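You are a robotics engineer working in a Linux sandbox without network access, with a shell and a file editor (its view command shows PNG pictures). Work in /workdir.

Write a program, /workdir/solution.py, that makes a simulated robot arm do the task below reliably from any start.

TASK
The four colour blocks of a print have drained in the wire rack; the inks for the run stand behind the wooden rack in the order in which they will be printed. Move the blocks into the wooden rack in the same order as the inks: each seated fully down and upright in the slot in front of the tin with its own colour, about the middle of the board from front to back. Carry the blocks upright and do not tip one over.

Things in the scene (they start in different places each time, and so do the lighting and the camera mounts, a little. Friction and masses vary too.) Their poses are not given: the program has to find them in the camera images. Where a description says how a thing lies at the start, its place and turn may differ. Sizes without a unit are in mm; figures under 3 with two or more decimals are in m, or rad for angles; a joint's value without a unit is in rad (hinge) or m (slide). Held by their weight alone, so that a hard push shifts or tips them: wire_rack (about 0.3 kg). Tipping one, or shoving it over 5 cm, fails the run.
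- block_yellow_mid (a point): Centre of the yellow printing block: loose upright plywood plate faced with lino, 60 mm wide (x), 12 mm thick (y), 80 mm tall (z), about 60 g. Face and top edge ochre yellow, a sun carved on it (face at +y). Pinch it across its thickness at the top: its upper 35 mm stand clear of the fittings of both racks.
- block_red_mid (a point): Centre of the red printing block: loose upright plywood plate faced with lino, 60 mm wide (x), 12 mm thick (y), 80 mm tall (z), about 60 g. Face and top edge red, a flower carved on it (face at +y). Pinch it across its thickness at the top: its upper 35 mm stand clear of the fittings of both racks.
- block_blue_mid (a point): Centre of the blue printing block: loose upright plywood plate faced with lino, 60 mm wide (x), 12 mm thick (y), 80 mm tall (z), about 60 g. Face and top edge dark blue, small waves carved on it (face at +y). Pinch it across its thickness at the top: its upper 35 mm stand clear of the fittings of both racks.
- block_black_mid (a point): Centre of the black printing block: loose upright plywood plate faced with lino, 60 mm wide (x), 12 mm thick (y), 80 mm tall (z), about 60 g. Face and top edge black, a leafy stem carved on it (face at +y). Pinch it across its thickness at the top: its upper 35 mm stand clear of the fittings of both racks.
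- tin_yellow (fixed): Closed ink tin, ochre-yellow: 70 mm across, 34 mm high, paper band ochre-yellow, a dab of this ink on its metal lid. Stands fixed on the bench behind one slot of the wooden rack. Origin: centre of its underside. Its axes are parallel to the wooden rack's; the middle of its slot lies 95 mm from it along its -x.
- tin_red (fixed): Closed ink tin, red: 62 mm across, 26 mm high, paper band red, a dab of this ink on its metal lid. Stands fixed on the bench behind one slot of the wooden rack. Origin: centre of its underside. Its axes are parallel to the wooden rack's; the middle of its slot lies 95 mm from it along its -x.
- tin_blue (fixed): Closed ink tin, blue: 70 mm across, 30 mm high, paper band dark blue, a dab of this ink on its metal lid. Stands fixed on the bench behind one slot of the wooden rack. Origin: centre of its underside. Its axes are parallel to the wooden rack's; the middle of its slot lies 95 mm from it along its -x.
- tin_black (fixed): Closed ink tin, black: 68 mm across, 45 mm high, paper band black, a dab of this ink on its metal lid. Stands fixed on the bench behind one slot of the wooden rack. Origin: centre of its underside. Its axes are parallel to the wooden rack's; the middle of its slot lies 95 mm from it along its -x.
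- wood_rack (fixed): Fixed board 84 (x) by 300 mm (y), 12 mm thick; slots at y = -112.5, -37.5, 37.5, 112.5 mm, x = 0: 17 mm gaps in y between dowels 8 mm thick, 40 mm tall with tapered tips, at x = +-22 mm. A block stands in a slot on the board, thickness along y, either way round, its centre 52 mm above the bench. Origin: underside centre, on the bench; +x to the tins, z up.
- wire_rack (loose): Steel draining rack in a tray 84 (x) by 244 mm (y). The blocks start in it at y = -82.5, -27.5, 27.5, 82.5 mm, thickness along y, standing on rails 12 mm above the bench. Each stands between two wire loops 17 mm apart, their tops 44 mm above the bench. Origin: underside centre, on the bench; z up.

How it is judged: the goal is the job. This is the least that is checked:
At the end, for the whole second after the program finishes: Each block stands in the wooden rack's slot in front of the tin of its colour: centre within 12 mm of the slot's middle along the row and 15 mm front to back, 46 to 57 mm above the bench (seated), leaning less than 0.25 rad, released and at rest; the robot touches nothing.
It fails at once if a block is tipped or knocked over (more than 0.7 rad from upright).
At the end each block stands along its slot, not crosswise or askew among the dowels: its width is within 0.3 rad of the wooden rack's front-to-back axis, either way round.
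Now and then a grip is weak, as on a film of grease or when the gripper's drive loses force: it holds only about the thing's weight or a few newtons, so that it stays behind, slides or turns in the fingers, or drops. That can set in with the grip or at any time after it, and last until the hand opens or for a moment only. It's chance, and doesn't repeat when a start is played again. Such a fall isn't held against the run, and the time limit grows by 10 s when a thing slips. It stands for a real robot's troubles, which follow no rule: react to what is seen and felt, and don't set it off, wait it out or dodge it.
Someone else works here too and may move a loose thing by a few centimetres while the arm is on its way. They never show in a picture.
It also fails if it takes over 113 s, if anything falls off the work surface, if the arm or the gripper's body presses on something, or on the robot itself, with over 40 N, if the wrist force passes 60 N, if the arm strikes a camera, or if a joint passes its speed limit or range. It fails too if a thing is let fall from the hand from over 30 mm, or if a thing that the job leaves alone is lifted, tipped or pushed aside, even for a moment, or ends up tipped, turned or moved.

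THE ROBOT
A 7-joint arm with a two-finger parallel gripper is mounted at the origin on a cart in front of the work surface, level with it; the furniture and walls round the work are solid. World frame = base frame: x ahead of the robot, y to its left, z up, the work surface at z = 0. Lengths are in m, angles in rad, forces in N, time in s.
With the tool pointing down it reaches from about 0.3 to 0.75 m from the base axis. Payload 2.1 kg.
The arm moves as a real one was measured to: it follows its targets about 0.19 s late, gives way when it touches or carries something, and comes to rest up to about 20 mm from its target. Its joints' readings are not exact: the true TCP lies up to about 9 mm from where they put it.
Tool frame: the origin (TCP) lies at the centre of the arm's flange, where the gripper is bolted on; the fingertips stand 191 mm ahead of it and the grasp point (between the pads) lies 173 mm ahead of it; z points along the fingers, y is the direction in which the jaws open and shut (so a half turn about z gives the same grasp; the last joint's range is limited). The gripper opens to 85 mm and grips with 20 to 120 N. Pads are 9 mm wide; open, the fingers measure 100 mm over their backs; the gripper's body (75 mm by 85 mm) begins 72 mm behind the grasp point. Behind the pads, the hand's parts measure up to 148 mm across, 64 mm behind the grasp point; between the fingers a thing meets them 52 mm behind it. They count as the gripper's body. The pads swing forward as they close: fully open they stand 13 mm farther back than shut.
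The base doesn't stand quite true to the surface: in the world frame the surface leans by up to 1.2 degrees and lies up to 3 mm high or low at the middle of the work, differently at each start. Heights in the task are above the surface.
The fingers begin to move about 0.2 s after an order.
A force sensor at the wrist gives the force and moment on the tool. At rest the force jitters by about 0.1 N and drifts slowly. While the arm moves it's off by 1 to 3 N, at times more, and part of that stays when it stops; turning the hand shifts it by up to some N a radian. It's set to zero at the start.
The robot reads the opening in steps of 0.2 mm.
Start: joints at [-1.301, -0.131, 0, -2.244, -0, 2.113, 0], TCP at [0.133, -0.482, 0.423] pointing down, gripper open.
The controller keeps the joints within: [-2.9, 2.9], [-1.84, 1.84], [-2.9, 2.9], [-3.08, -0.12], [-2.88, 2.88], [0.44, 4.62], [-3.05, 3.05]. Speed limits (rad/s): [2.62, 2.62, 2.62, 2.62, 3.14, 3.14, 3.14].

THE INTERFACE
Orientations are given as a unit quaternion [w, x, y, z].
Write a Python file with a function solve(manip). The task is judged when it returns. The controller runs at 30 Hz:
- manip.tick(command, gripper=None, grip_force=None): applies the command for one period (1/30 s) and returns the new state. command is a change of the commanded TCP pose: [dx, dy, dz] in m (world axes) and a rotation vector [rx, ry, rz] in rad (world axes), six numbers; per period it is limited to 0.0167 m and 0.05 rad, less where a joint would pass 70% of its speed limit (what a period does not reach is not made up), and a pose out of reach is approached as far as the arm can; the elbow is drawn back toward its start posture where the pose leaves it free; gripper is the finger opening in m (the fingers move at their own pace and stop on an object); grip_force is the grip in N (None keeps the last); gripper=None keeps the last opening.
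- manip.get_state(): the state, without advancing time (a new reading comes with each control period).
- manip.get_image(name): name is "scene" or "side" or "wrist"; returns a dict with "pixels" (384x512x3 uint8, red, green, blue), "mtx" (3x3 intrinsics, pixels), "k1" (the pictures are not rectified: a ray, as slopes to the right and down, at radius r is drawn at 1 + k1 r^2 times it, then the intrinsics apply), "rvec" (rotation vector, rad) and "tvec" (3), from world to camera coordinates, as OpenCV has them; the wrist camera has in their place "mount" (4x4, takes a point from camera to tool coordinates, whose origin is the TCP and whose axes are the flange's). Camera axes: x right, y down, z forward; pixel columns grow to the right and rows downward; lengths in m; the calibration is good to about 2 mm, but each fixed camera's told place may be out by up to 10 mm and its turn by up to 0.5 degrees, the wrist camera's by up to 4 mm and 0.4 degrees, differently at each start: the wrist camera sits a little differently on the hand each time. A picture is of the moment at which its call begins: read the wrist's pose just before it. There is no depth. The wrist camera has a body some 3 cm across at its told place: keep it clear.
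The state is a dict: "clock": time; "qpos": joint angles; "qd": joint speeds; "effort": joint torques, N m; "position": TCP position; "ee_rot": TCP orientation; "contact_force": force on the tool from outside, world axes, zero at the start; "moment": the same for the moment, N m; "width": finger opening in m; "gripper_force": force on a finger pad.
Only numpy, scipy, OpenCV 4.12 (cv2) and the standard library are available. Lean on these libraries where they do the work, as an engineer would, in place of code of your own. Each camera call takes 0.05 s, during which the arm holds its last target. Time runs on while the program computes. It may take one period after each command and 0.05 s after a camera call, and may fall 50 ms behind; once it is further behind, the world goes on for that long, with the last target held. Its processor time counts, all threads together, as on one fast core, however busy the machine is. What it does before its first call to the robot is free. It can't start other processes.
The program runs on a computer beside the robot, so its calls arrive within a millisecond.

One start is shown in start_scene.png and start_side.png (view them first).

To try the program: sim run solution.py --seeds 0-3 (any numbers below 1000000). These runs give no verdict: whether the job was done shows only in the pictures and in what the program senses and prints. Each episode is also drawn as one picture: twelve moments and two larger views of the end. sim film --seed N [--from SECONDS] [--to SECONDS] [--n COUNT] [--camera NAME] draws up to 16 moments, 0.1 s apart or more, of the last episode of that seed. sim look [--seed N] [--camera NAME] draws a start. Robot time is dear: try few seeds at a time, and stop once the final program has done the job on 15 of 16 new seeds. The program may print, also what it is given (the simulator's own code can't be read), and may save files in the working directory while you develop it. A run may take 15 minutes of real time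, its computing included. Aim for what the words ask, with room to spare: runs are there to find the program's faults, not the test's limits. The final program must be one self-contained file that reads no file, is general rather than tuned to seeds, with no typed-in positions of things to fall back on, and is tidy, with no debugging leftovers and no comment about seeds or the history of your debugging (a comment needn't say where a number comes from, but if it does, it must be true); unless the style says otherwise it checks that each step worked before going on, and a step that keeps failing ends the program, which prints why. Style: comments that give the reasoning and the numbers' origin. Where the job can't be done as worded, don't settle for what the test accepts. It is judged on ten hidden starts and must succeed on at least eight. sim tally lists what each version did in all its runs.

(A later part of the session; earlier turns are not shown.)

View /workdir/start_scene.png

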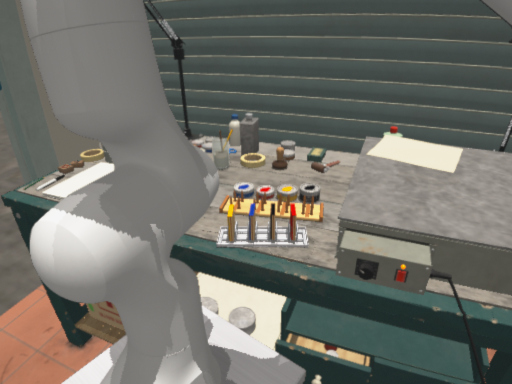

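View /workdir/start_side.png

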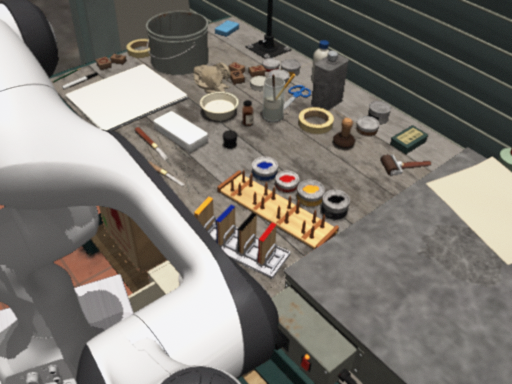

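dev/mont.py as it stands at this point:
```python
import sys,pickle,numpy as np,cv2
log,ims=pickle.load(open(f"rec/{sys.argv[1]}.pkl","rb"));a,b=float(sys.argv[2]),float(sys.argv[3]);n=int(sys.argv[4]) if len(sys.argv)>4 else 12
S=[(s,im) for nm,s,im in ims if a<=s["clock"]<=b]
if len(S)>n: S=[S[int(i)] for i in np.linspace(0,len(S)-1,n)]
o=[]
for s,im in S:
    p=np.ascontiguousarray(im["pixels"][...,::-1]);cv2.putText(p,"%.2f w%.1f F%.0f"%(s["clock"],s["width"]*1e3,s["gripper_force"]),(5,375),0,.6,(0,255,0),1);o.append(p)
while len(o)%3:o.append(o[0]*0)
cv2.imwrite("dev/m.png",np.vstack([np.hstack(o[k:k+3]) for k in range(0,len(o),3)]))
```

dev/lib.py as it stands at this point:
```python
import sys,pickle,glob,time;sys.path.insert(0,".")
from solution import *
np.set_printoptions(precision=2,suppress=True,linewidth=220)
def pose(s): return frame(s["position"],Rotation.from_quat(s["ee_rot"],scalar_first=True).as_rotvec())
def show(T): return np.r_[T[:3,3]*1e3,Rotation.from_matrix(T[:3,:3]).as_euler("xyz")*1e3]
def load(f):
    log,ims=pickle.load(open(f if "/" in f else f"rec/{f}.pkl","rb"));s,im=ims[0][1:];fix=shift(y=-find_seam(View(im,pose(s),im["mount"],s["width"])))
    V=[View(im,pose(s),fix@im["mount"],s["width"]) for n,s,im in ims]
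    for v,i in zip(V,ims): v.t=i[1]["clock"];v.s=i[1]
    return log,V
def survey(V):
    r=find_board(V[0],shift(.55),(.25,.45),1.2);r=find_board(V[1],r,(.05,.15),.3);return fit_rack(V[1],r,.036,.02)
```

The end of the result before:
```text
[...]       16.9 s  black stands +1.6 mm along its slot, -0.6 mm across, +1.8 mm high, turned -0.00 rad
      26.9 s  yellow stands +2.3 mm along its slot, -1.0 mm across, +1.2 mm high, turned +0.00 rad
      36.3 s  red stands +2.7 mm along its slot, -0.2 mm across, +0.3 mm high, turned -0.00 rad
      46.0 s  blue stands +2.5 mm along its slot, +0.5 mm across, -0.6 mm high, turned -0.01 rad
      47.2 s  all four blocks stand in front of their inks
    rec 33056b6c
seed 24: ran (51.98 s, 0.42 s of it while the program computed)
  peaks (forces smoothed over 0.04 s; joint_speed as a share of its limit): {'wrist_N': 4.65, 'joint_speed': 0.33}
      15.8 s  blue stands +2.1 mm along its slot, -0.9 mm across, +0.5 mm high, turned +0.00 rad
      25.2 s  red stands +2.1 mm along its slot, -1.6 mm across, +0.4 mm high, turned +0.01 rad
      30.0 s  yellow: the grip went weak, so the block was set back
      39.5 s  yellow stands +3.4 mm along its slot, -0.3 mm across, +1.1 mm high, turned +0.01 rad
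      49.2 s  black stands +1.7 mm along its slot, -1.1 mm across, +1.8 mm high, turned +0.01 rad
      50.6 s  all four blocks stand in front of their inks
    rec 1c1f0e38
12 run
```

```bash
cd /workdir; python3 dev/mont.py 0b7bda06 19 43 15; cp dev/m.png dev/m1.png; python3 dev/mont.py 6b304d7e 6 26 12; cp dev/m.png dev/m2.png; python3 dev/mont.py 03521fa6 17 28 6; python3 - <<'E'
import pickle
log,ims=pickle.load(open("/workdir/rec/0b7bda06.pkl","rb"))
for l in log[::2]:
    if 20.3<l["clock"]<30.3: print("%.2f F%.0f w%.1f z%.0f fz%.1f"%(l["clock"],l["gripper_force"],l["width"]*1e3,l["position"][2]*1e3,l["contact_force"][2]),end=" | ")
E
```

View /workdir/dev/m1.png

View /workdir/dev/m2.png

View /workdir/dev/m.png

```text
20.36 F59 w9.7 z261 fz0.7 | 20.48 F59 w9.7 z262 fz-0.6 | 20.54 F59 w9.7 z262 fz-0.6 | 20.61 F59 w9.7 z262 fz-1.2 | 20.68 F59 w9.7 z263 fz-1.8 | 20.79 F59 w9.7 z271 fz-1.9 | 20.86 F59 w9.7 z278 fz-1.6 | 20.93 F59 w9.7 z287 fz-1.8 | 20.99 F59 w9.7 z297 fz-0.8 | 21.11 F59 w9.7 z319 fz-0.8 | 21.18 F59 w9.7 z330 fz-0.2 | 21.24 F59 w9.7 z339 fz-0.0 | 21.31 F59 w9.7 z346 fz0.3 | 21.43 F59 w9.7 z355 fz-0.2 | 21.49 F59 w9.7 z356 fz-0.5 | 21.56 F59 w9.7 z357 fz-0.5 | 21.62 F59 w9.7 z357 fz-1.5 | 21.74 F59 w9.7 z358 fz-0.7 | 21.81 F59 w9.7 z358 fz-1.1 | 21.88 F59 w9.7 z358 fz-0.2 | 21.94 F59 w9.7 z359 fz0.2 | 22.06 F59 w9.7 z360 fz-1.1 | 22.12 F59 w9.7 z359 fz-1.7 | 22.19 F59 w9.7 z358 fz-0.4 | 22.26 F59 w9.7 z357 fz-1.4 | 22.38 F59 w9.7 z356 fz-1.4 | 22.44 F59 w9.7 z355 fz-0.7 | 22.56 F59 w9.7 z354 fz-1.6 | 22.62 F59 w9.7 z353 fz-0.6 | 22.69 F59 w9.7 z352 fz-0.7 | 22.76 F59 w9.7 z350 fz-0.1 | 22.88 F59 w9.7 z345 fz-0.8 | 22.94 F59 w9.7 z341 fz-0.4 | 23.01 F59 w9.7 z336 fz-1.0 | 23.07 F59 w9.7 z330 fz-0.0 | 23.19 F59 w9.7 z318 fz-1.0 | 23.26 F59 w9.7 z313 fz-1.1 | 23.38 F59 w9.7 z308 fz-1.4 | 23.44 F59 w9.7 z308 fz-0.4 | 23.51 F59 w9.7 z308 fz-0.6 | 23.57 F59 w9.7 z307 fz0.4 | 23.69 F59 w9.7 z303 fz-0.4 | 23.76 F59 w9.7 z300 fz-0.3 | 23.82 F59 w9.7 z296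 fz-0.7 | 23.89 F59 w9.7 z292 fz-0.7 | 24.01 F59 w9.7 z284 fz-0.7 | 24.07 F59 w9.7 z280 fz-1.0 | 24.14 F59 w9.7 z277 fz-0.6 | 24.21 F59 w9.7 z275 fz-0.7 | 24.32 F59 w9.7 z271 fz-0.5 | 24.39 F59 w9.7 z270 fz-0.6 | 24.46 F59 w9.7 z269 fz-0.6 | 24.52 F59 w9.7 z268 fz-0.3 | 24.64 F59 w9.7 z266 fz-0.5 | 24.71 F59 w9.7 z265 fz-0.7 | 24.77 F59 w9.7 z264 fz-0.5 | 24.84 F59 w9.7 z263 fz-0.1 | 24.96 F59 w9.7 z262 fz1.0 | 25.02 F59 w9.7 z262 fz2.2 | 25.09 F59 w9.7 z262 fz2.0 | 25.16 F59 w9.7 z262 fz2.3 | 25.23 F0 w18.0 z262 fz0.2 | 25.29 F0 w27.9 z262 fz-0.0 | 25.36 F0 w38.1 z262 fz0.3 | 25.43 F0 w40.0 z262 fz0.4 | 25.49 F0 w40.0 z262 fz0.0 | 25.56 F0 w40.0 z262 fz0.1 | 25.62 F0 w40.0 z262 fz-0.5 | 25.69 F0 w40.0 z264 fz-0.3 | 25.76 F0 w40.0 z268 fz-0.9 | 25.82 F0 w40.0 z274 fz-0.2 | 25.89 F0 w40.0 z282 fz-0.3 | 25.96 F0 w40.0 z291 fz0.5 | 26.02 F0 w40.0 z300 fz0.4 | 26.09 F0 w40.0 z307 fz0.9 | 26.16 F0 w40.0 z312 fz1.1 | 26.23 F0 w40.0 z314 fz0.6 | 26.29 F0 w40.0 z315 fz-0.2 | 26.36 F0 w40.0 z314 fz0.3 | 26.43 F0 w40.0 z314 fz0.1 | 26.49 F0 w40.0 z313 fz-0.0 | 26.61 F0 w40.0 z312 fz-0.3 | 26.68 F0 w40.0 z311 fz0.2 | 26.74 F0 w40.0 z310 fz0.5 | 26.81 F0 w40.0 z309 fz0.6 | 26.88 F0 w40.0 z307 fz0.3 | 26.94 F0 w40.0 z306 fz0.0 | 27.01 F0 w40.0 z305 fz0.1 | 27.07 F0 w40.0 z305 fz0.1 | 27.14 F0 w40.0 z305 fz-0.2 | 27.26 F0 w40.0 z307 fz0.1 | 27.32 F0 w40.0 z307 fz0.0 | 27.39 F0 w40.0 z308 fz0.2 | 27.46 F0 w40.0 z307 fz0.3 | 27.52 F0 w40.0 z306 fz0.3 | 27.59 F0 w40.0 z304 fz0.2 | 27.66 F0 w40.0 z301 fz0.8 | 27.73 F0 w40.0 z297 fz0.4 | 27.79 F0 w40.0 z292 fz0.5 | 27.86 F0 w40.0 z286 fz0.9 | 27.93 F0 w40.0 z280 fz0.9 | 27.99 F0 w40.0 z274 fz-0.1 | 28.06 F0 w40.0 z268 fz-0.3 | 28.12 F0 w40.0 z264 fz-0.3 | 28.19 F0 w40.0 z261 fz-0.0 | 28.26 F0 w40.0 z259 fz-0.3 | 28.32 F0 w40.0 z259 fz-0.1 | 28.39 F0 w40.0 z259 fz0.2 | 28.46 F0 w40.0 z259 fz0.3 | 28.52 F0 w40.0 z259 fz-0.2 | 28.59 F0 w40.0 z259 fz-0.0 | 28.71 F0 w40.0 z260 fz-0.0 | 28.77 F0 w40.0 z260 fz0.2 | 28.84 F0 w40.0 z260 fz0.2 |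 28.91 F0 w31.6 z260 fz-0.0 | 28.98 F0 w21.6 z260 fz0.2 | 29.04 F6 w11.6 z260 fz0.2 | 29.16 F59 w9.7 z261 fz-0.8 | 29.23 F59 w9.7 z261 fz-0.8 | 29.29 F59 w9.7 z261 fz-0.8 | 29.36 F59 w9.7 z261 fz-1.4 | 29.48 F59 w9.7 z265 fz-2.2 | 29.54 F59 w9.7 z271 fz-0.3 | 29.61 F59 w9.7 z274 fz1.3 | 29.68 F59 w9.7 z272 fz-0.2 | 29.79 F59 w9.7 z265 fz-0.4 | 29.86 F68 w9.7 z260 fz51.2 | 29.93 F60 w9.7 z260 fz6.0 | 29.99 F60 w9.7 z260 fz2.6 | 30.06 F60 w9.7 z260 fz2.1 | 30.12 F0 w13.3 z260 fz-0.2 | 30.19 F0 w23.1 z260 fz0.3 | 30.26 F0 w33.1 z260 fz0.3 |
```

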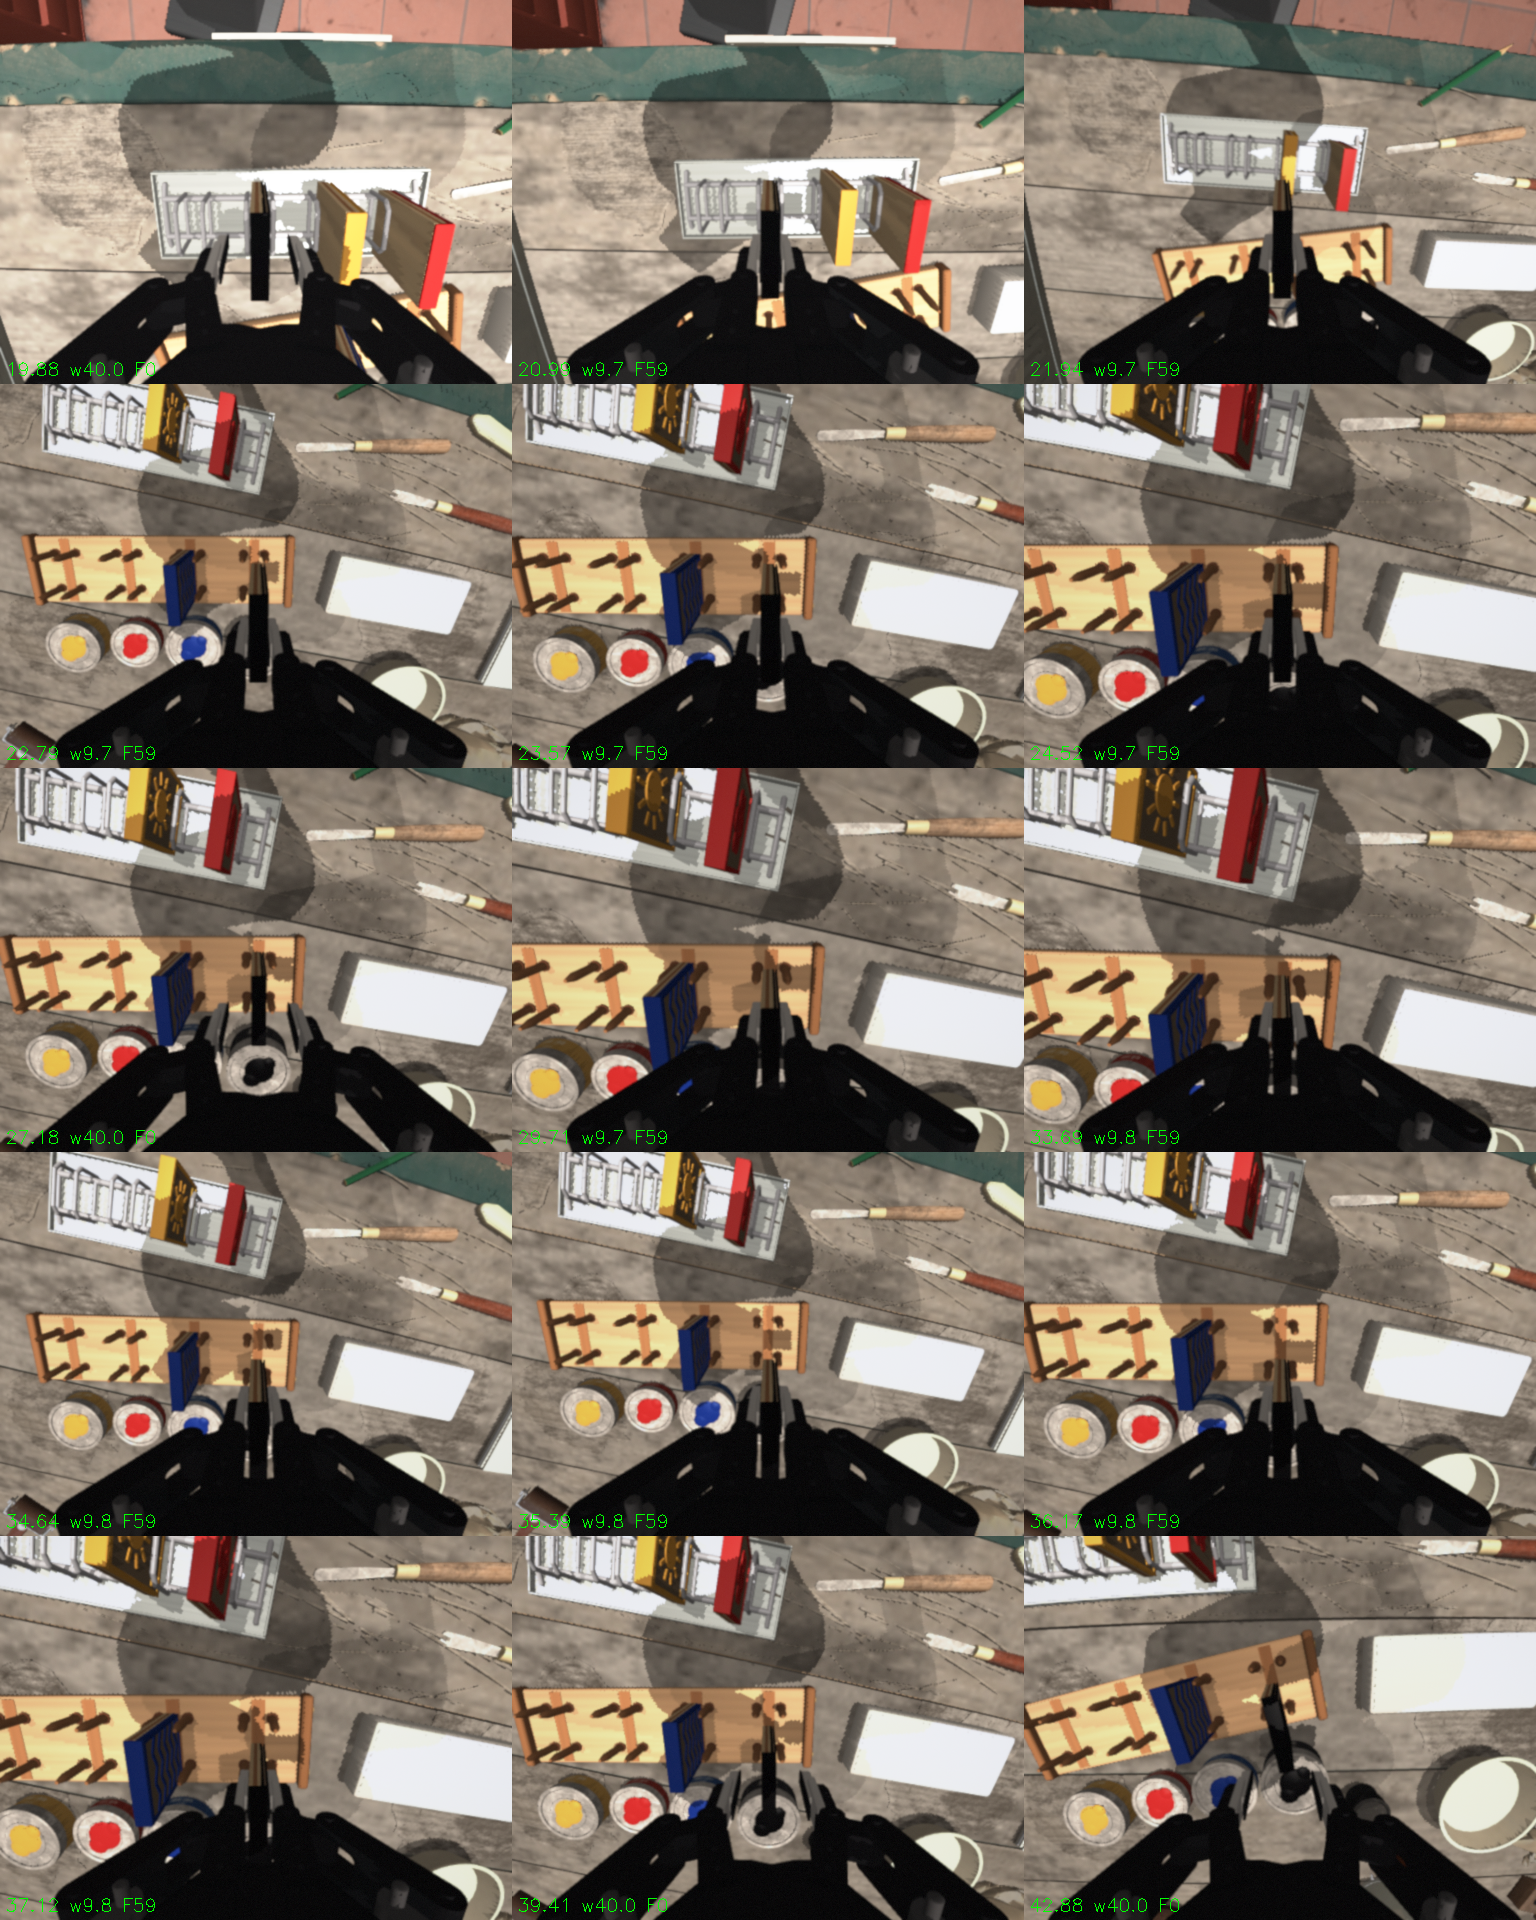

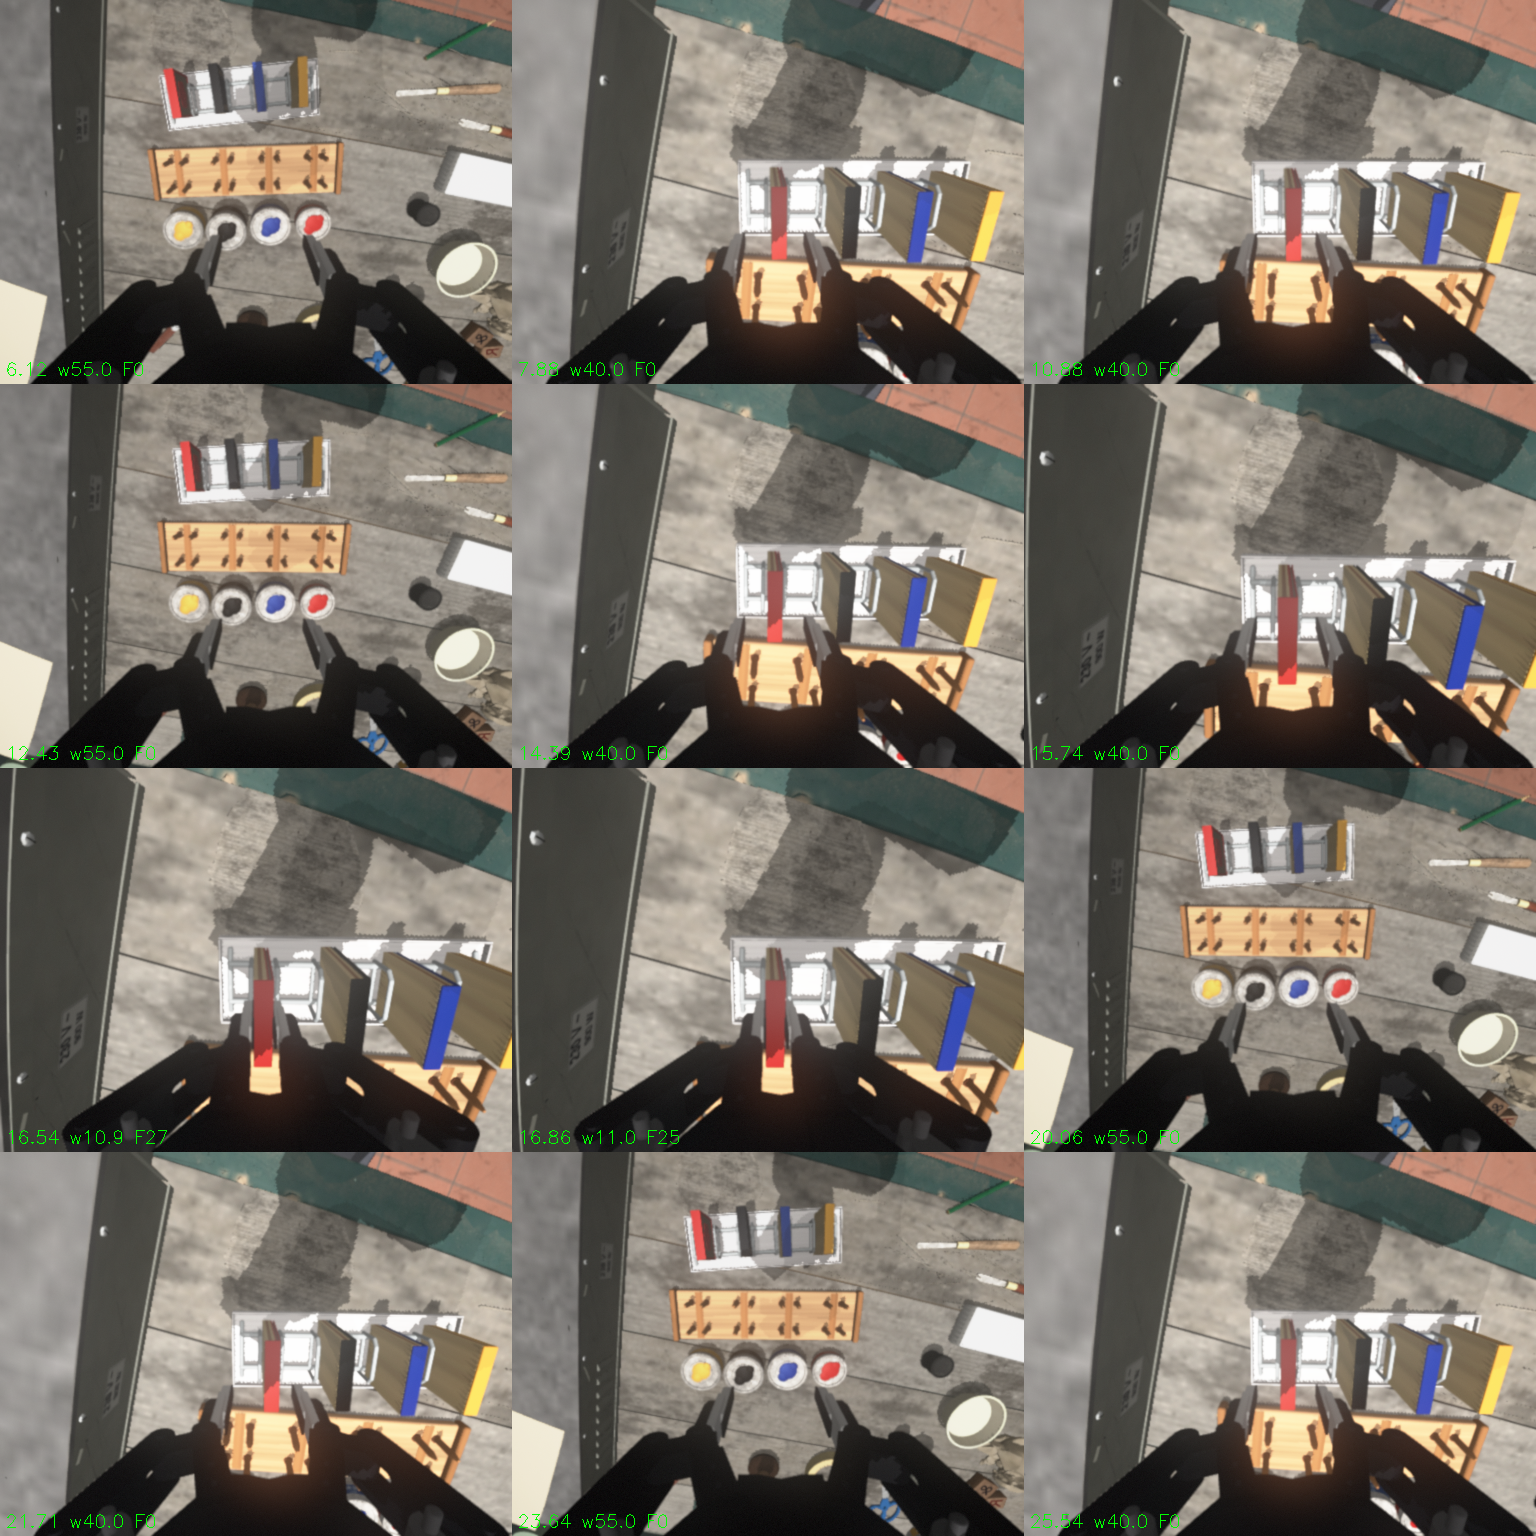

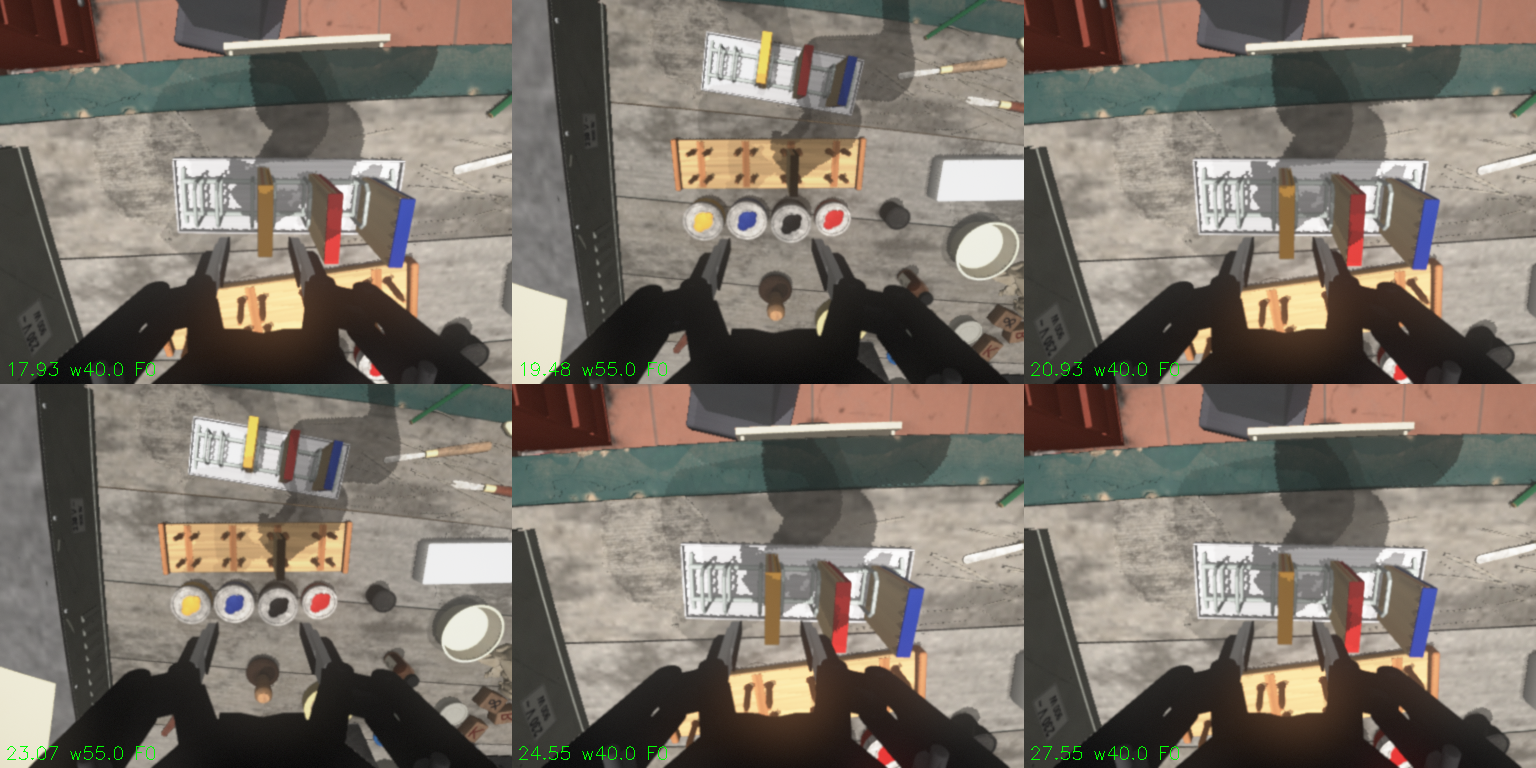

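```bash
cd /workdir; cat > dev/t8.py <<'E'
from lib import *
def body(v):
    m=np.zeros((384,512),np.uint8);m[335:380,190:330]=1;return m
for tag in ("6b304d7e","03521fa6","dca9814c","0b7bda06","rec_old/93838152.pkl","rec_old/321585c3.pkl","8cef4ec4"):
    log,V=load(tag);V=[v for v in V if .035<v.s["width"]<.06][:14]
    S=np.array([cv2.resize(v.rgb,(128,96),interpolation=cv2.INTER_AREA) for v in V]).astype(np.float32)
    m=cv2.erode((S.max(-1)<75).all(0).astype(np.uint8),np.ones((3,3)))>0;m[:70]=0;res=[]
    for sg in (3,4,6,8,11,15):
      for nm,fn in (("lin",lambda x:x),("t150",lambda x:np.maximum(x-150,0)),("t190",lambda x:np.maximum(x-190,0)),("t220",lambda x:np.maximum(x-220,0)),("p2",lambda x:x*x/255),("p4",lambda x:x**4/255**3)):
        B=np.array([cv2.GaussianBlur(fn(s),(0,0),sg) for s in S]);x=B[:,m].ravel();y=S[:,m].ravel();c=np.polyfit(x,y,1);res.append((round(float(np.std(y-np.polyval(c,x))),2),sg*4,nm,c.round(2).tolist()))
    print(tag,m.sum(),"sd %.1f"%y.std(),sorted(res)[:4])
log,V=load("0b7bda06");v=min(V,key=lambda v:abs(v.t-27.18));o=[]
log,W=load("6b304d7e");w=W[2]
for u in (v,w):
  o.append(np.hstack([cv2.resize(x[150:340,190:340],None,fx=4,fy=4,interpolation=cv2.INTER_CUBIC) for x in (u.rgb[...,::-1],cv2.cvtColor((u.likeness("black")*255).astype(np.uint8),8),cv2.cvtColor(np.clip((u.g-2)*70,0,255).astype(np.uint8),8))]))
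print(v.rgb[180:285:4,258]);cv2.imwrite("dev/m.png",np.vstack(o))
E
python3 dev/t8.py
```

View /workdir/dev/m.png

```text
6b304d7e 1367 sd 10.9 [(7.94, 12, 'lin', [0.54, 6.58]), (8.68, 16, 'lin', [0.43, 7.98]), (9.0, 24, 't190', [4.18, 21.04]), (9.01, 32, 'p4', [0.73, 16.6])]
03521fa6 1154 sd 9.3 [(5.5, 12, 'lin', [0.56, 7.97]), (5.52, 32, 'p4', [0.85, 19.48]), (5.67, 24, 'p4', [0.97, 21.03]), (5.68, 24, 'lin', [0.46, 5.16])]
dca9814c 1382 sd 7.3 [(5.4, 12, 'lin', [0.4, 10.51]), (5.62, 16, 'lin', [0.33, 10.98]), (5.73, 24, 'lin', [0.29, 10.11]), (5.75, 32, 'lin', [0.27, 8.88])]
0b7bda06 1318 sd 5.7 [(5.51, 12, 'lin', [0.14, 8.74]), (5.54, 60, 'lin', [0.08, 6.6]), (5.57, 60, 'p2', [0.09, 8.53]), (5.57, 60, 't150', [0.27, 10.07])]
rec_old/93838152.pkl 1436 sd 8.1 [(6.74, 60, 'lin', [0.28, 2.0]), (6.86, 12, 'lin', [0.33, 11.48]), (6.97, 60, 'p2', [0.31, 10.28]), (7.04, 44, 'lin', [0.23, 7.79])]
rec_old/321585c3.pkl 1687 sd 7.6 [(6.01, 12, 'lin', [0.35, 11.53]), (6.26, 16, 'lin', [0.28, 12.48]), (6.38, 44, 't150', [0.97, 17.47]), (6.39, 44, 'p4', [0.44, 16.62])]
8cef4ec4 1448 sd 9.0 [(8.65, 12, 'lin', [0.2, 13.18]), (8.88, 60, 'lin', [0.08, 13.62]), (8.9, 16, 'p4', [-0.15, 19.84]), (8.91, 24, 'p4', [-0.11, 20.01])]
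[[200 131  84]
 [105  76  53]
 [ 82  67  50]
 [ 81  65  48]
 [ 81  65  47]
 [ 83  66  48]
 [ 83  66  48]
 [ 30  22  15]
 [  6   6   6]
 [  5   4   5]
 [  4   5   5]
 [  6   8   7]
 [ 11   9  10]
 [  7   6   7]
 [  5   5   4]
 [  6   6   7]
 [  6   6   7]
 [  8   6   6]
 [  3   2   4]
 [  6   5   6]
 [  9   9   9]
 [  6   6   9]
 [  8   7   6]
 [ 16  16  17]
 [ 18  17  17]
 [178 166 154]
 [182 169 157]]
```

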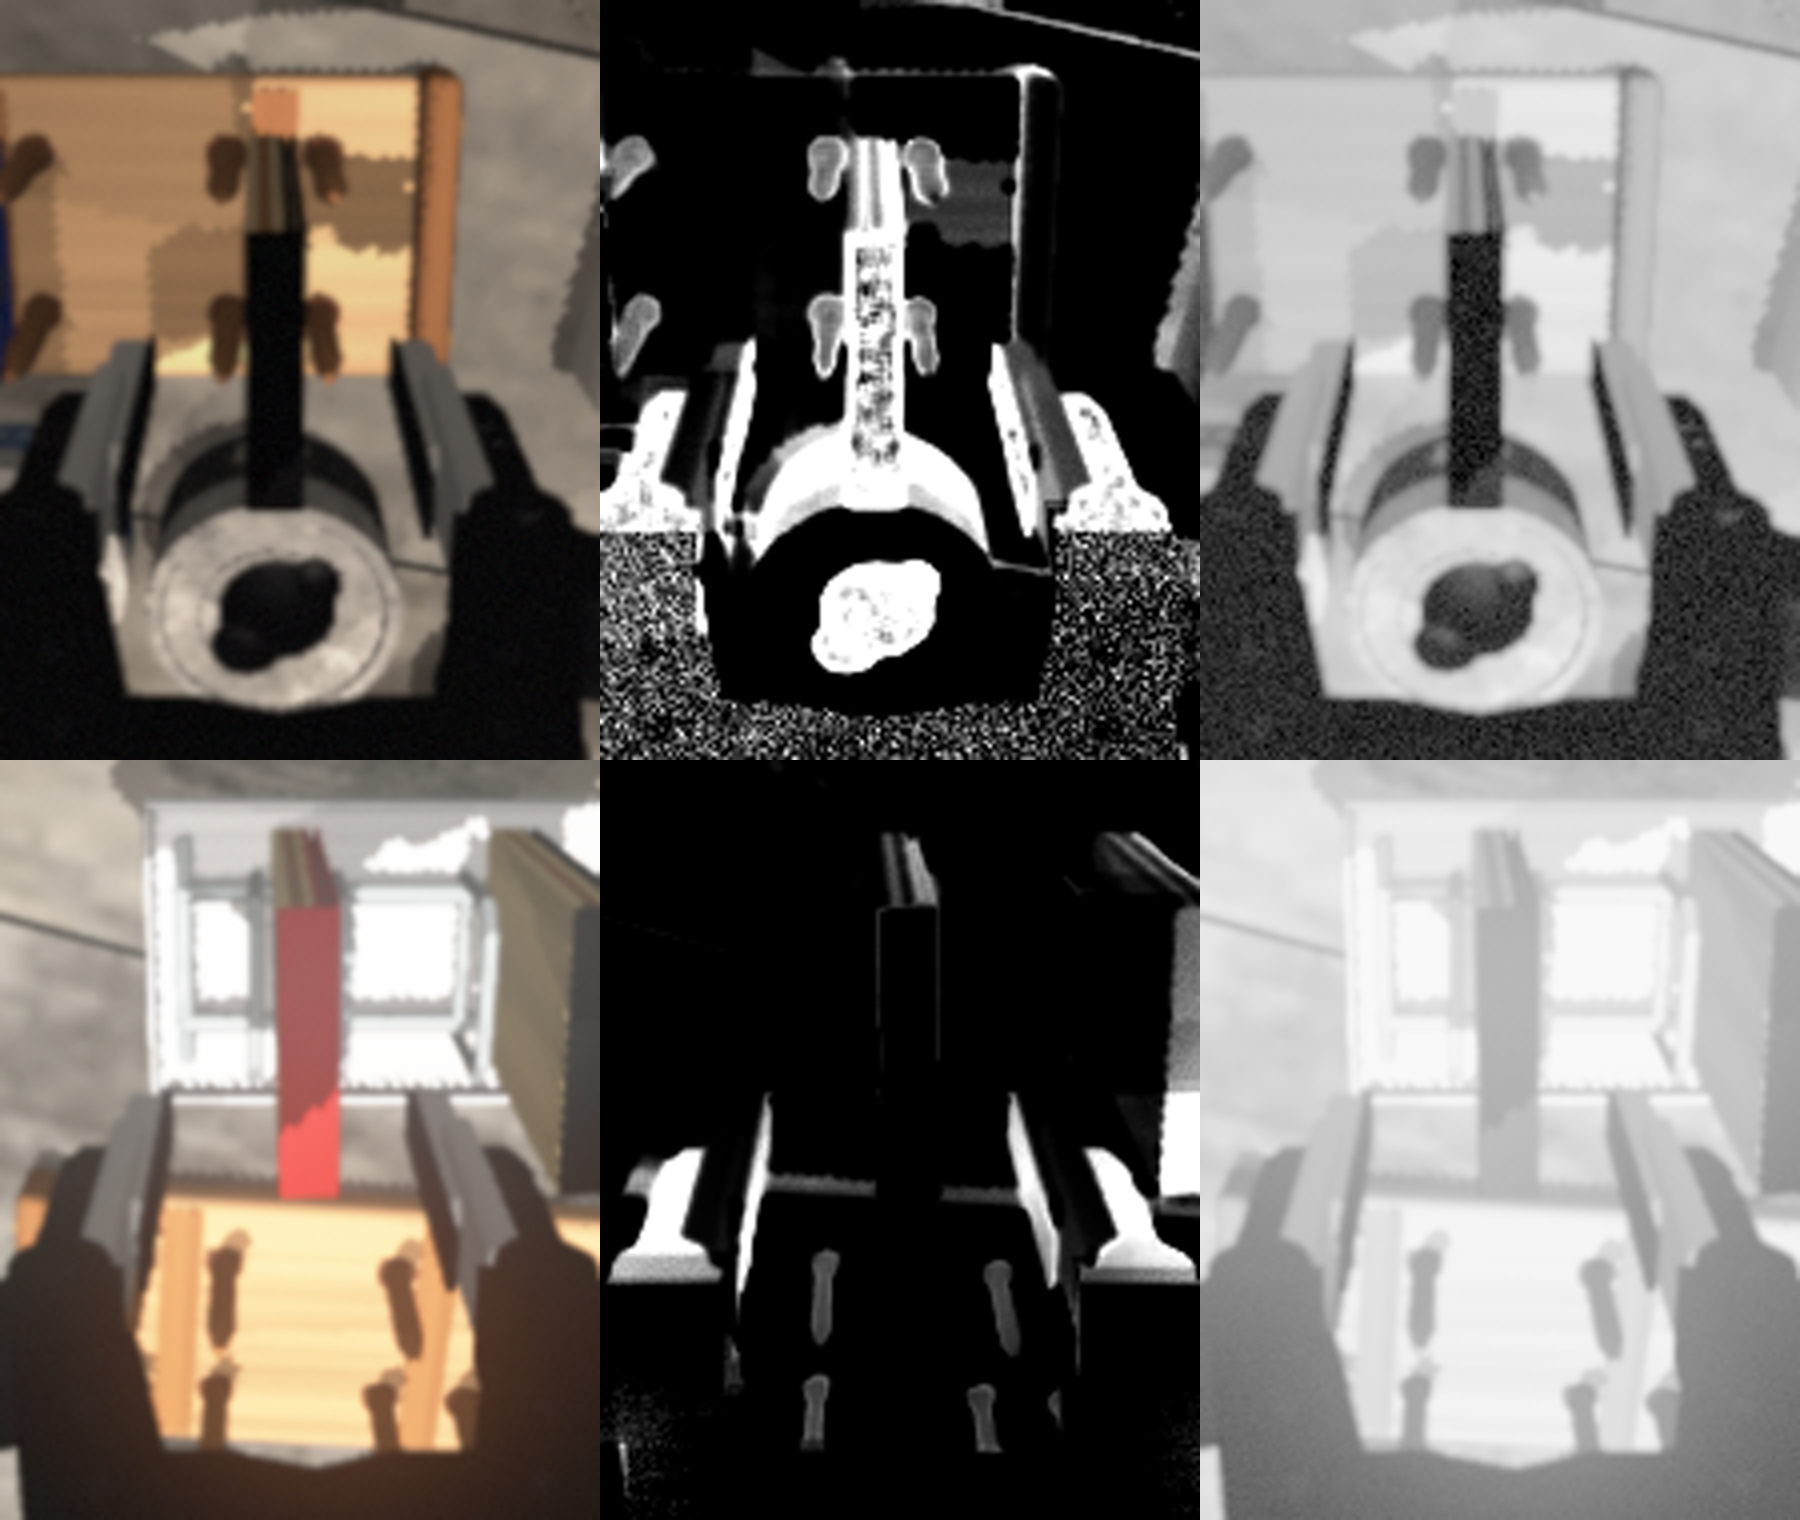

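```bash
cd /workdir; cat > dev/t8.py <<'E'
from lib import *
for tag in ("6b304d7e","03521fa6","dca9814c","0b7bda06","rec_old/93838152.pkl","rec_old/321585c3.pkl","8cef4ec4"):
    log,V=load(tag);V=[v for v in V if .035<v.s["width"]<.045][:14]
    S=np.array([cv2.resize((v.rgb/255.)**2.2,(128,96),interpolation=cv2.INTER_AREA) for v in V]).astype(np.float32)
    m=np.zeros((96,128),bool);m[85:,44:86]=1;m[74:85,42:49]=1;m[74:85,81:88]=1;res=[]
    for sg in (3,4,5,6,8,11,15):
      for T in (0,.3,.5,.6,.7,.8):
        B=np.array([cv2.GaussianBlur(np.maximum(s-T,0),(0,0),sg) for s in S]);x=B[:,m].ravel();y=S[:,m].ravel();c=np.polyfit(x,y,1);res.append((round(float(np.std(y-np.polyval(c,x))/y.std()),2),sg*4,T,c.round(4).tolist()))
    print(tag,"sd %.4f"%y.std(),sorted(res)[:4])
E
python3 dev/t8.py
```

```text
6b304d7e sd 0.0862 [(0.61, 12, 0, [1.516, -0.0207]), (0.71, 12, 0.3, [5.6797, -0.0019]), (0.76, 16, 0, [1.4833, -0.029]), (0.88, 20, 0, [1.1577, -0.0256])]
03521fa6 sd 0.0905 [(0.77, 12, 0, [1.3137, -0.023]), (0.82, 12, 0.3, [2.7496, 0.0047]), (0.89, 16, 0, [1.0211, -0.0204]), (0.9, 12, 0.5, [3.905, 0.0152])]
dca9814c sd 0.0869 [(0.72, 12, 0, [1.6105, -0.0178]), (0.79, 12, 0.3, [3.2148, 0.0048]), (0.83, 12, 0.5, [5.5767, 0.0096]), (0.83, 16, 0, [1.6009, -0.0245])]
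0b7bda06 sd 0.0816 [(0.69, 12, 0, [1.5709, -0.0159]), (0.8, 12, 0.3, [3.1151, 0.0041]), (0.81, 16, 0, [1.5298, -0.0219]), (0.88, 12, 0.5, [4.5497, 0.0108])]
rec_old/93838152.pkl sd 0.0989 [(0.71, 12, 0, [1.5768, -0.0219]), (0.79, 12, 0.3, [2.8958, 0.003]), (0.83, 16, 0, [1.5264, -0.0292]), (0.84, 12, 0.5, [4.4239, 0.0102])]
rec_old/321585c3.pkl sd 0.1202 [(0.66, 12, 0, [1.8068, -0.0185]), (0.72, 12, 0.3, [3.5232, 0.0043]), (0.76, 16, 0, [2.0206, -0.0259]), (0.79, 12, 0.5, [5.355, 0.0139])]
8cef4ec4 sd 0.0883 [(0.68, 12, 0, [1.606, -0.019]), (0.76, 12, 0.3, [3.1062, 0.0031]), (0.81, 12, 0.5, [4.7526, 0.0091]), (0.82, 12, 0.6, [6.4436, 0.0106])]
```

```bash
cd /workdir; sed -i 's/m=np.zeros((96,128),bool);.*res=\[\]/m=cv2.erode((S.max(-1)<.09).all(0).astype(np.uint8),np.ones((5,5)))>0;m[:68]=0;m[:,:40]=0;m[:,90:]=0;res=[]/; s/x=B\[:,m\].ravel();y=S\[:,m\].ravel()/x=(B[:,m]-B[:,m].mean(0)).ravel();y=(S[:,m]-S[:,m].mean(0)).ravel()/' dev/t8.py; python3 dev/t8.py
```

```text
6b304d7e sd 0.0016 [(0.47, 32, 0.7, [1.0881, -0.0]), (0.48, 32, 0.8, [1.8252, -0.0]), (0.51, 32, 0.6, [0.7293, -0.0]), (0.54, 24, 0.8, [1.9741, -0.0])]
03521fa6 sd 0.0034 [(0.4, 32, 0, [0.2053, -0.0]), (0.4, 32, 0.3, [0.2692, -0.0]), (0.41, 32, 0.7, [0.8047, -0.0]), (0.43, 24, 0, [0.2213, -0.0])]
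dca9814c sd 0.0014 [(0.41, 32, 0, [0.1083, -0.0]), (0.44, 24, 0, [0.1088, -0.0]), (0.48, 32, 0.3, [0.1385, -0.0]), (0.52, 20, 0, [0.1087, -0.0])]
0b7bda06 sd 0.0008 [(0.72, 60, 0, [0.0175, -0.0]), (0.75, 44, 0, [0.0177, 0.0]), (0.77, 60, 0.3, [0.0255, -0.0]), (0.79, 32, 0, [0.0184, -0.0])]
rec_old/93838152.pkl sd 0.0012 [(0.62, 60, 0, [0.0549, 0.0]), (0.64, 44, 0, [0.0559, -0.0]), (0.68, 60, 0.3, [0.0696, 0.0]), (0.7, 32, 0, [0.0557, 0.0])]
rec_old/321585c3.pkl sd 0.0016 [(0.38, 32, 0.3, [0.1395, -0.0]), (0.4, 32, 0.7, [0.3816, -0.0]), (0.41, 32, 0.8, [0.6939, 0.0]), (0.42, 24, 0.3, [0.142, 0.0])]
8cef4ec4 sd 0.0011 [(0.86, 60, 0, [0.0285, 0.0]), (0.89, 44, 0, [0.0269, 0.0]), (0.9, 60, 0.3, [0.031, 0.0]), (0.92, 44, 0.3, [0.0292, -0.0])]
```

```bash
cd /workdir; cp solution.py dev/v3.py.bak; cat > dev/mkcases.py <<'E'
from lib import *
C=[]
for f in sorted(glob.glob("rec*/*.pkl")):
    log,ims=pickle.load(open(f,"rb"));_,V=load(f);G=[];prev=False
    fix=inv(V[0].tool)@V[0].camera
    for i,v in enumerate(V):
        h=.008<v.s["width"]<.013
        if h and not prev:G.append([])
        if h:G[-1].append(i)
        prev=h
    def add(i,k,c,T): C.append((f[-12:-4],round(V[i].t,1),k,c,T,ims[i][2],V[i].tool,fix,V[i].s["width"]))
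    for g in G:
        v=V[g[0]]
        if "0b7bda06" in f and v.t>28 or "93838152" in f:continue
        r,gg,b=sample(v.rgb.astype(np.float32),v.project(apply(v.tool,[(-.02,0,.164)]))[None])[0,0]+6
        c="blue" if b>r*1.25 else "red" if r>1.65*gg else "yellow" if r>100 and r>1.7*b else "black"
        src=v.tool@shift(z=.164)@DOWN;add(g[0]-2,"hover",c,src);add(g[0]-1,"down",c,src)
        if len(g)>12 and g[-1]+1<len(V) and V[g[-1]].s["gripper_force"]>40: add(g[-1]+1,"placed",c,V[g[-1]].tool@shift(z=.164)@DOWN)
    if "03521fa6" in f and len(G)==1:
        for i,v in enumerate(V):
            if abs(v.t-20.93)<.05: add(i,"hover","yellow",v.tool@shift(0,.004,.213)@DOWN)
pickle.dump(C,open("dev/cases.pkl","wb"));print(len(C))
E
python3 dev/mkcases.py
cat > dev/ev.py <<'E'
import os;os.environ["OMP_NUM_THREADS"]=os.environ["OPENBLAS_NUM_THREADS"]="1"
from lib import *
from multiprocessing import Pool
C=pickle.load(open("dev/cases.pkl","rb"))
def glare(p,k,gain):
    l=((p/255.)**2.2).astype(np.float32)*gain;h=l*(1+(l.max(2,keepdims=True)>.95)*.4)
    return (np.clip(l+k*cv2.GaussianBlur(np.maximum(h-.6,0),(0,0),32),0,1)**(1/2.2)*255).astype(np.uint8)
def one(a):
    i,k,gain=a;f,t,kind,c,T,im,tool,mount,w=C[i];r=np.random.default_rng(i)
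    if k or gain!=1: im=dict(im,pixels=glare(im["pixels"],k,gain))
    v=View(im,tool,mount,w);half=((.015,.012),.1) if kind=="down" else ((.06,.07),.4)
    g=T@frame((r.normal(0,.004),r.normal(0,.003),r.normal(0,.002)),(0,0,r.normal(0,.02)))
    top=find_top(v,c,g,*half);d=None if top is None else offset(T,top)*1e3
    ab=None
    if kind=="hover":
        g=T@frame((r.uniform(-.04,.04),r.uniform(-.05,.05),0),(0,0,r.uniform(-.25,.25)));t2=find_top(v,c,g,*half);ab=t2 is not None and np.linalg.norm(offset(T,t2)[:2])<.008
    return d,ab,find_bar(v,c,T,(.006,.006),(WIDTH,THICK),.005,[0],.0015)[1]
with Pool(4) as p:
  for k,gain in ((0,1),(.25,1.15),(0,.45)):
    R=p.map(one,[(i,k,gain) for i in range(len(C))]);print("glare",k,"gain",gain)
    bad=[(c[:4],None if r[0] is None else r[0].round(1).tolist(),round(float(r[2]),2)) for c,r in zip(C,R) if r[0] is None or abs(r[0][0])>7 or abs(r[0][1])>4.5 or abs(r[0][2])>7]
    print("  bad",len(bad),*bad[:10],sep="\n    ");print("  moved-miss",[c[:4] for c,r in zip(C,R) if r[1] is not None and not r[1]][:8])
    for col in COLOURS:
        D=np.array([r[0] for c,r in zip(C,R) if c[3]==col and r[0] is not None]);print("  ",col,len(D),D.mean(0),D.std(0),"scores",np.sort([r[2] for c,r in zip(C,R) if c[3]==col])[:4])
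E
python3 dev/ev.py
```

```text
261
glare 0 gain 1
  bad
    2
    (('03521fa6', 20.9, 'hover', 'yellow'), [-3.1, 7.2, 4.2], 0.37)
    (('0b7bda06', 26.5, 'placed', 'black'), [-13.7, -0.4, -4.1], 0.37)
  moved-miss [('3a2cad12', 29.8, 'hover', 'black')]
   yellow 65 [-0.44  0.33 -0.13] [0.96 1.19 1.83] scores [0.37 0.61 0.63 0.67]
   red 64 [-0.45  0.32 -0.41] [0.91 0.98 1.91] scores [0.38 0.43 0.74 0.76]
   blue 65 [-0.35  0.05 -0.23] [1.01 0.85 2.01] scores [0.66 0.78 0.78 0.78]
   black 67 [-0.87  0.1   0.07] [1.96 0.84 1.78] scores [0.37 0.53 0.55 0.57]
glare 0.25 gain 1.15
  bad
    25
    (('03521fa6', 20.9, 'hover', 'yellow'), None, 0.21)
    (('04014072', 16.4, 'placed', 'black'), None, 0.07)
    (('0b7bda06', 26.5, 'placed', 'black'), None, 0.13)
    (('1c1f0e38', 15.8, 'placed', 'blue'), [32.9, -2.9, -2.9], 0.44)
    (('1c1f0e38', 25.2, 'placed', 'red'), [33.6, -2.9, -4.4], 0.51)
    (('1c1f0e38', 49.2, 'placed', 'black'), None, 0.09)
    (('33056b6c', 16.9, 'placed', 'black'), None, 0.08)
    (('3a2cad12', 31.2, 'down', 'black'), [-9.9, 0.6, 1.1], 0.7)
    (('3a2cad12', 37.6, 'placed', 'black'), None, 0.35)
    (('48fd7235', 27.9, 'hover', 'black'), [-12.2, -0.3, 0.3], 0.73)
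  moved-miss [('03521fa6', 20.9, 'hover', 'yellow'), ('48fd7235', 27.9, 'hover', 'black'), ('6b304d7e', 14.4, 'hover', 'red')]
   yellow 64 [-0.22  0.22 -0.47] [0.86 0.83 1.64] scores [0.21 0.38 0.4  0.44]
   red 62 [ 0.13  0.28 -0.54] [4.38 1.06 1.98] scores [0.13 0.24 0.37 0.51]
   blue 65 [ 0.62 -0.01 -0.13] [5.35 0.98 1.95] scores [0.44 0.44 0.58 0.6 ]
   black 54 [-0.81  0.23  0.21] [6.32 0.93 1.78] scores [0.07 0.08 0.09 0.09]
glare 0 gain 0.45
  bad
    4
    (('03521fa6', 20.9, 'hover', 'yellow'), [-3.1, 7.2, 4.1], 0.34)
    (('0b7bda06', 26.5, 'placed', 'black'), [-13.5, -0.4, -5.0], 0.4)
    (('6b304d7e', 14.4, 'hover', 'red'), None, 0.34)
    (('dca9814c', 19.3, 'hover', 'black'), [-11.4, 0.4, -3.2], 0.71)
  moved-miss [('0b7bda06', 18.5, 'hover', 'black'), ('3a2cad12', 29.8, 'hover', 'black'), ('6b304d7e', 14.4, 'hover', 'red'), ('8cef4ec4', 36.1, 'hover', 'black'), ('dca9814c', 19.3, 'hover', 'black')]
   yellow 65 [-0.44  0.33 -0.14] [0.95 1.19 1.82] scores [0.34 0.57 0.59 0.64]
   red 63 [-0.47  0.32 -0.42] [0.92 0.99 1.91] scores [0.34 0.39 0.72 0.74]
   blue 65 [-0.35  0.05 -0.23] [1.01 0.85 2.01] scores [0.64 0.78 0.78 0.78]
   black 67 [-0.98  0.1   0.02] [2.4  0.84 1.82] scores [0.4  0.52 0.54 0.54]
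```

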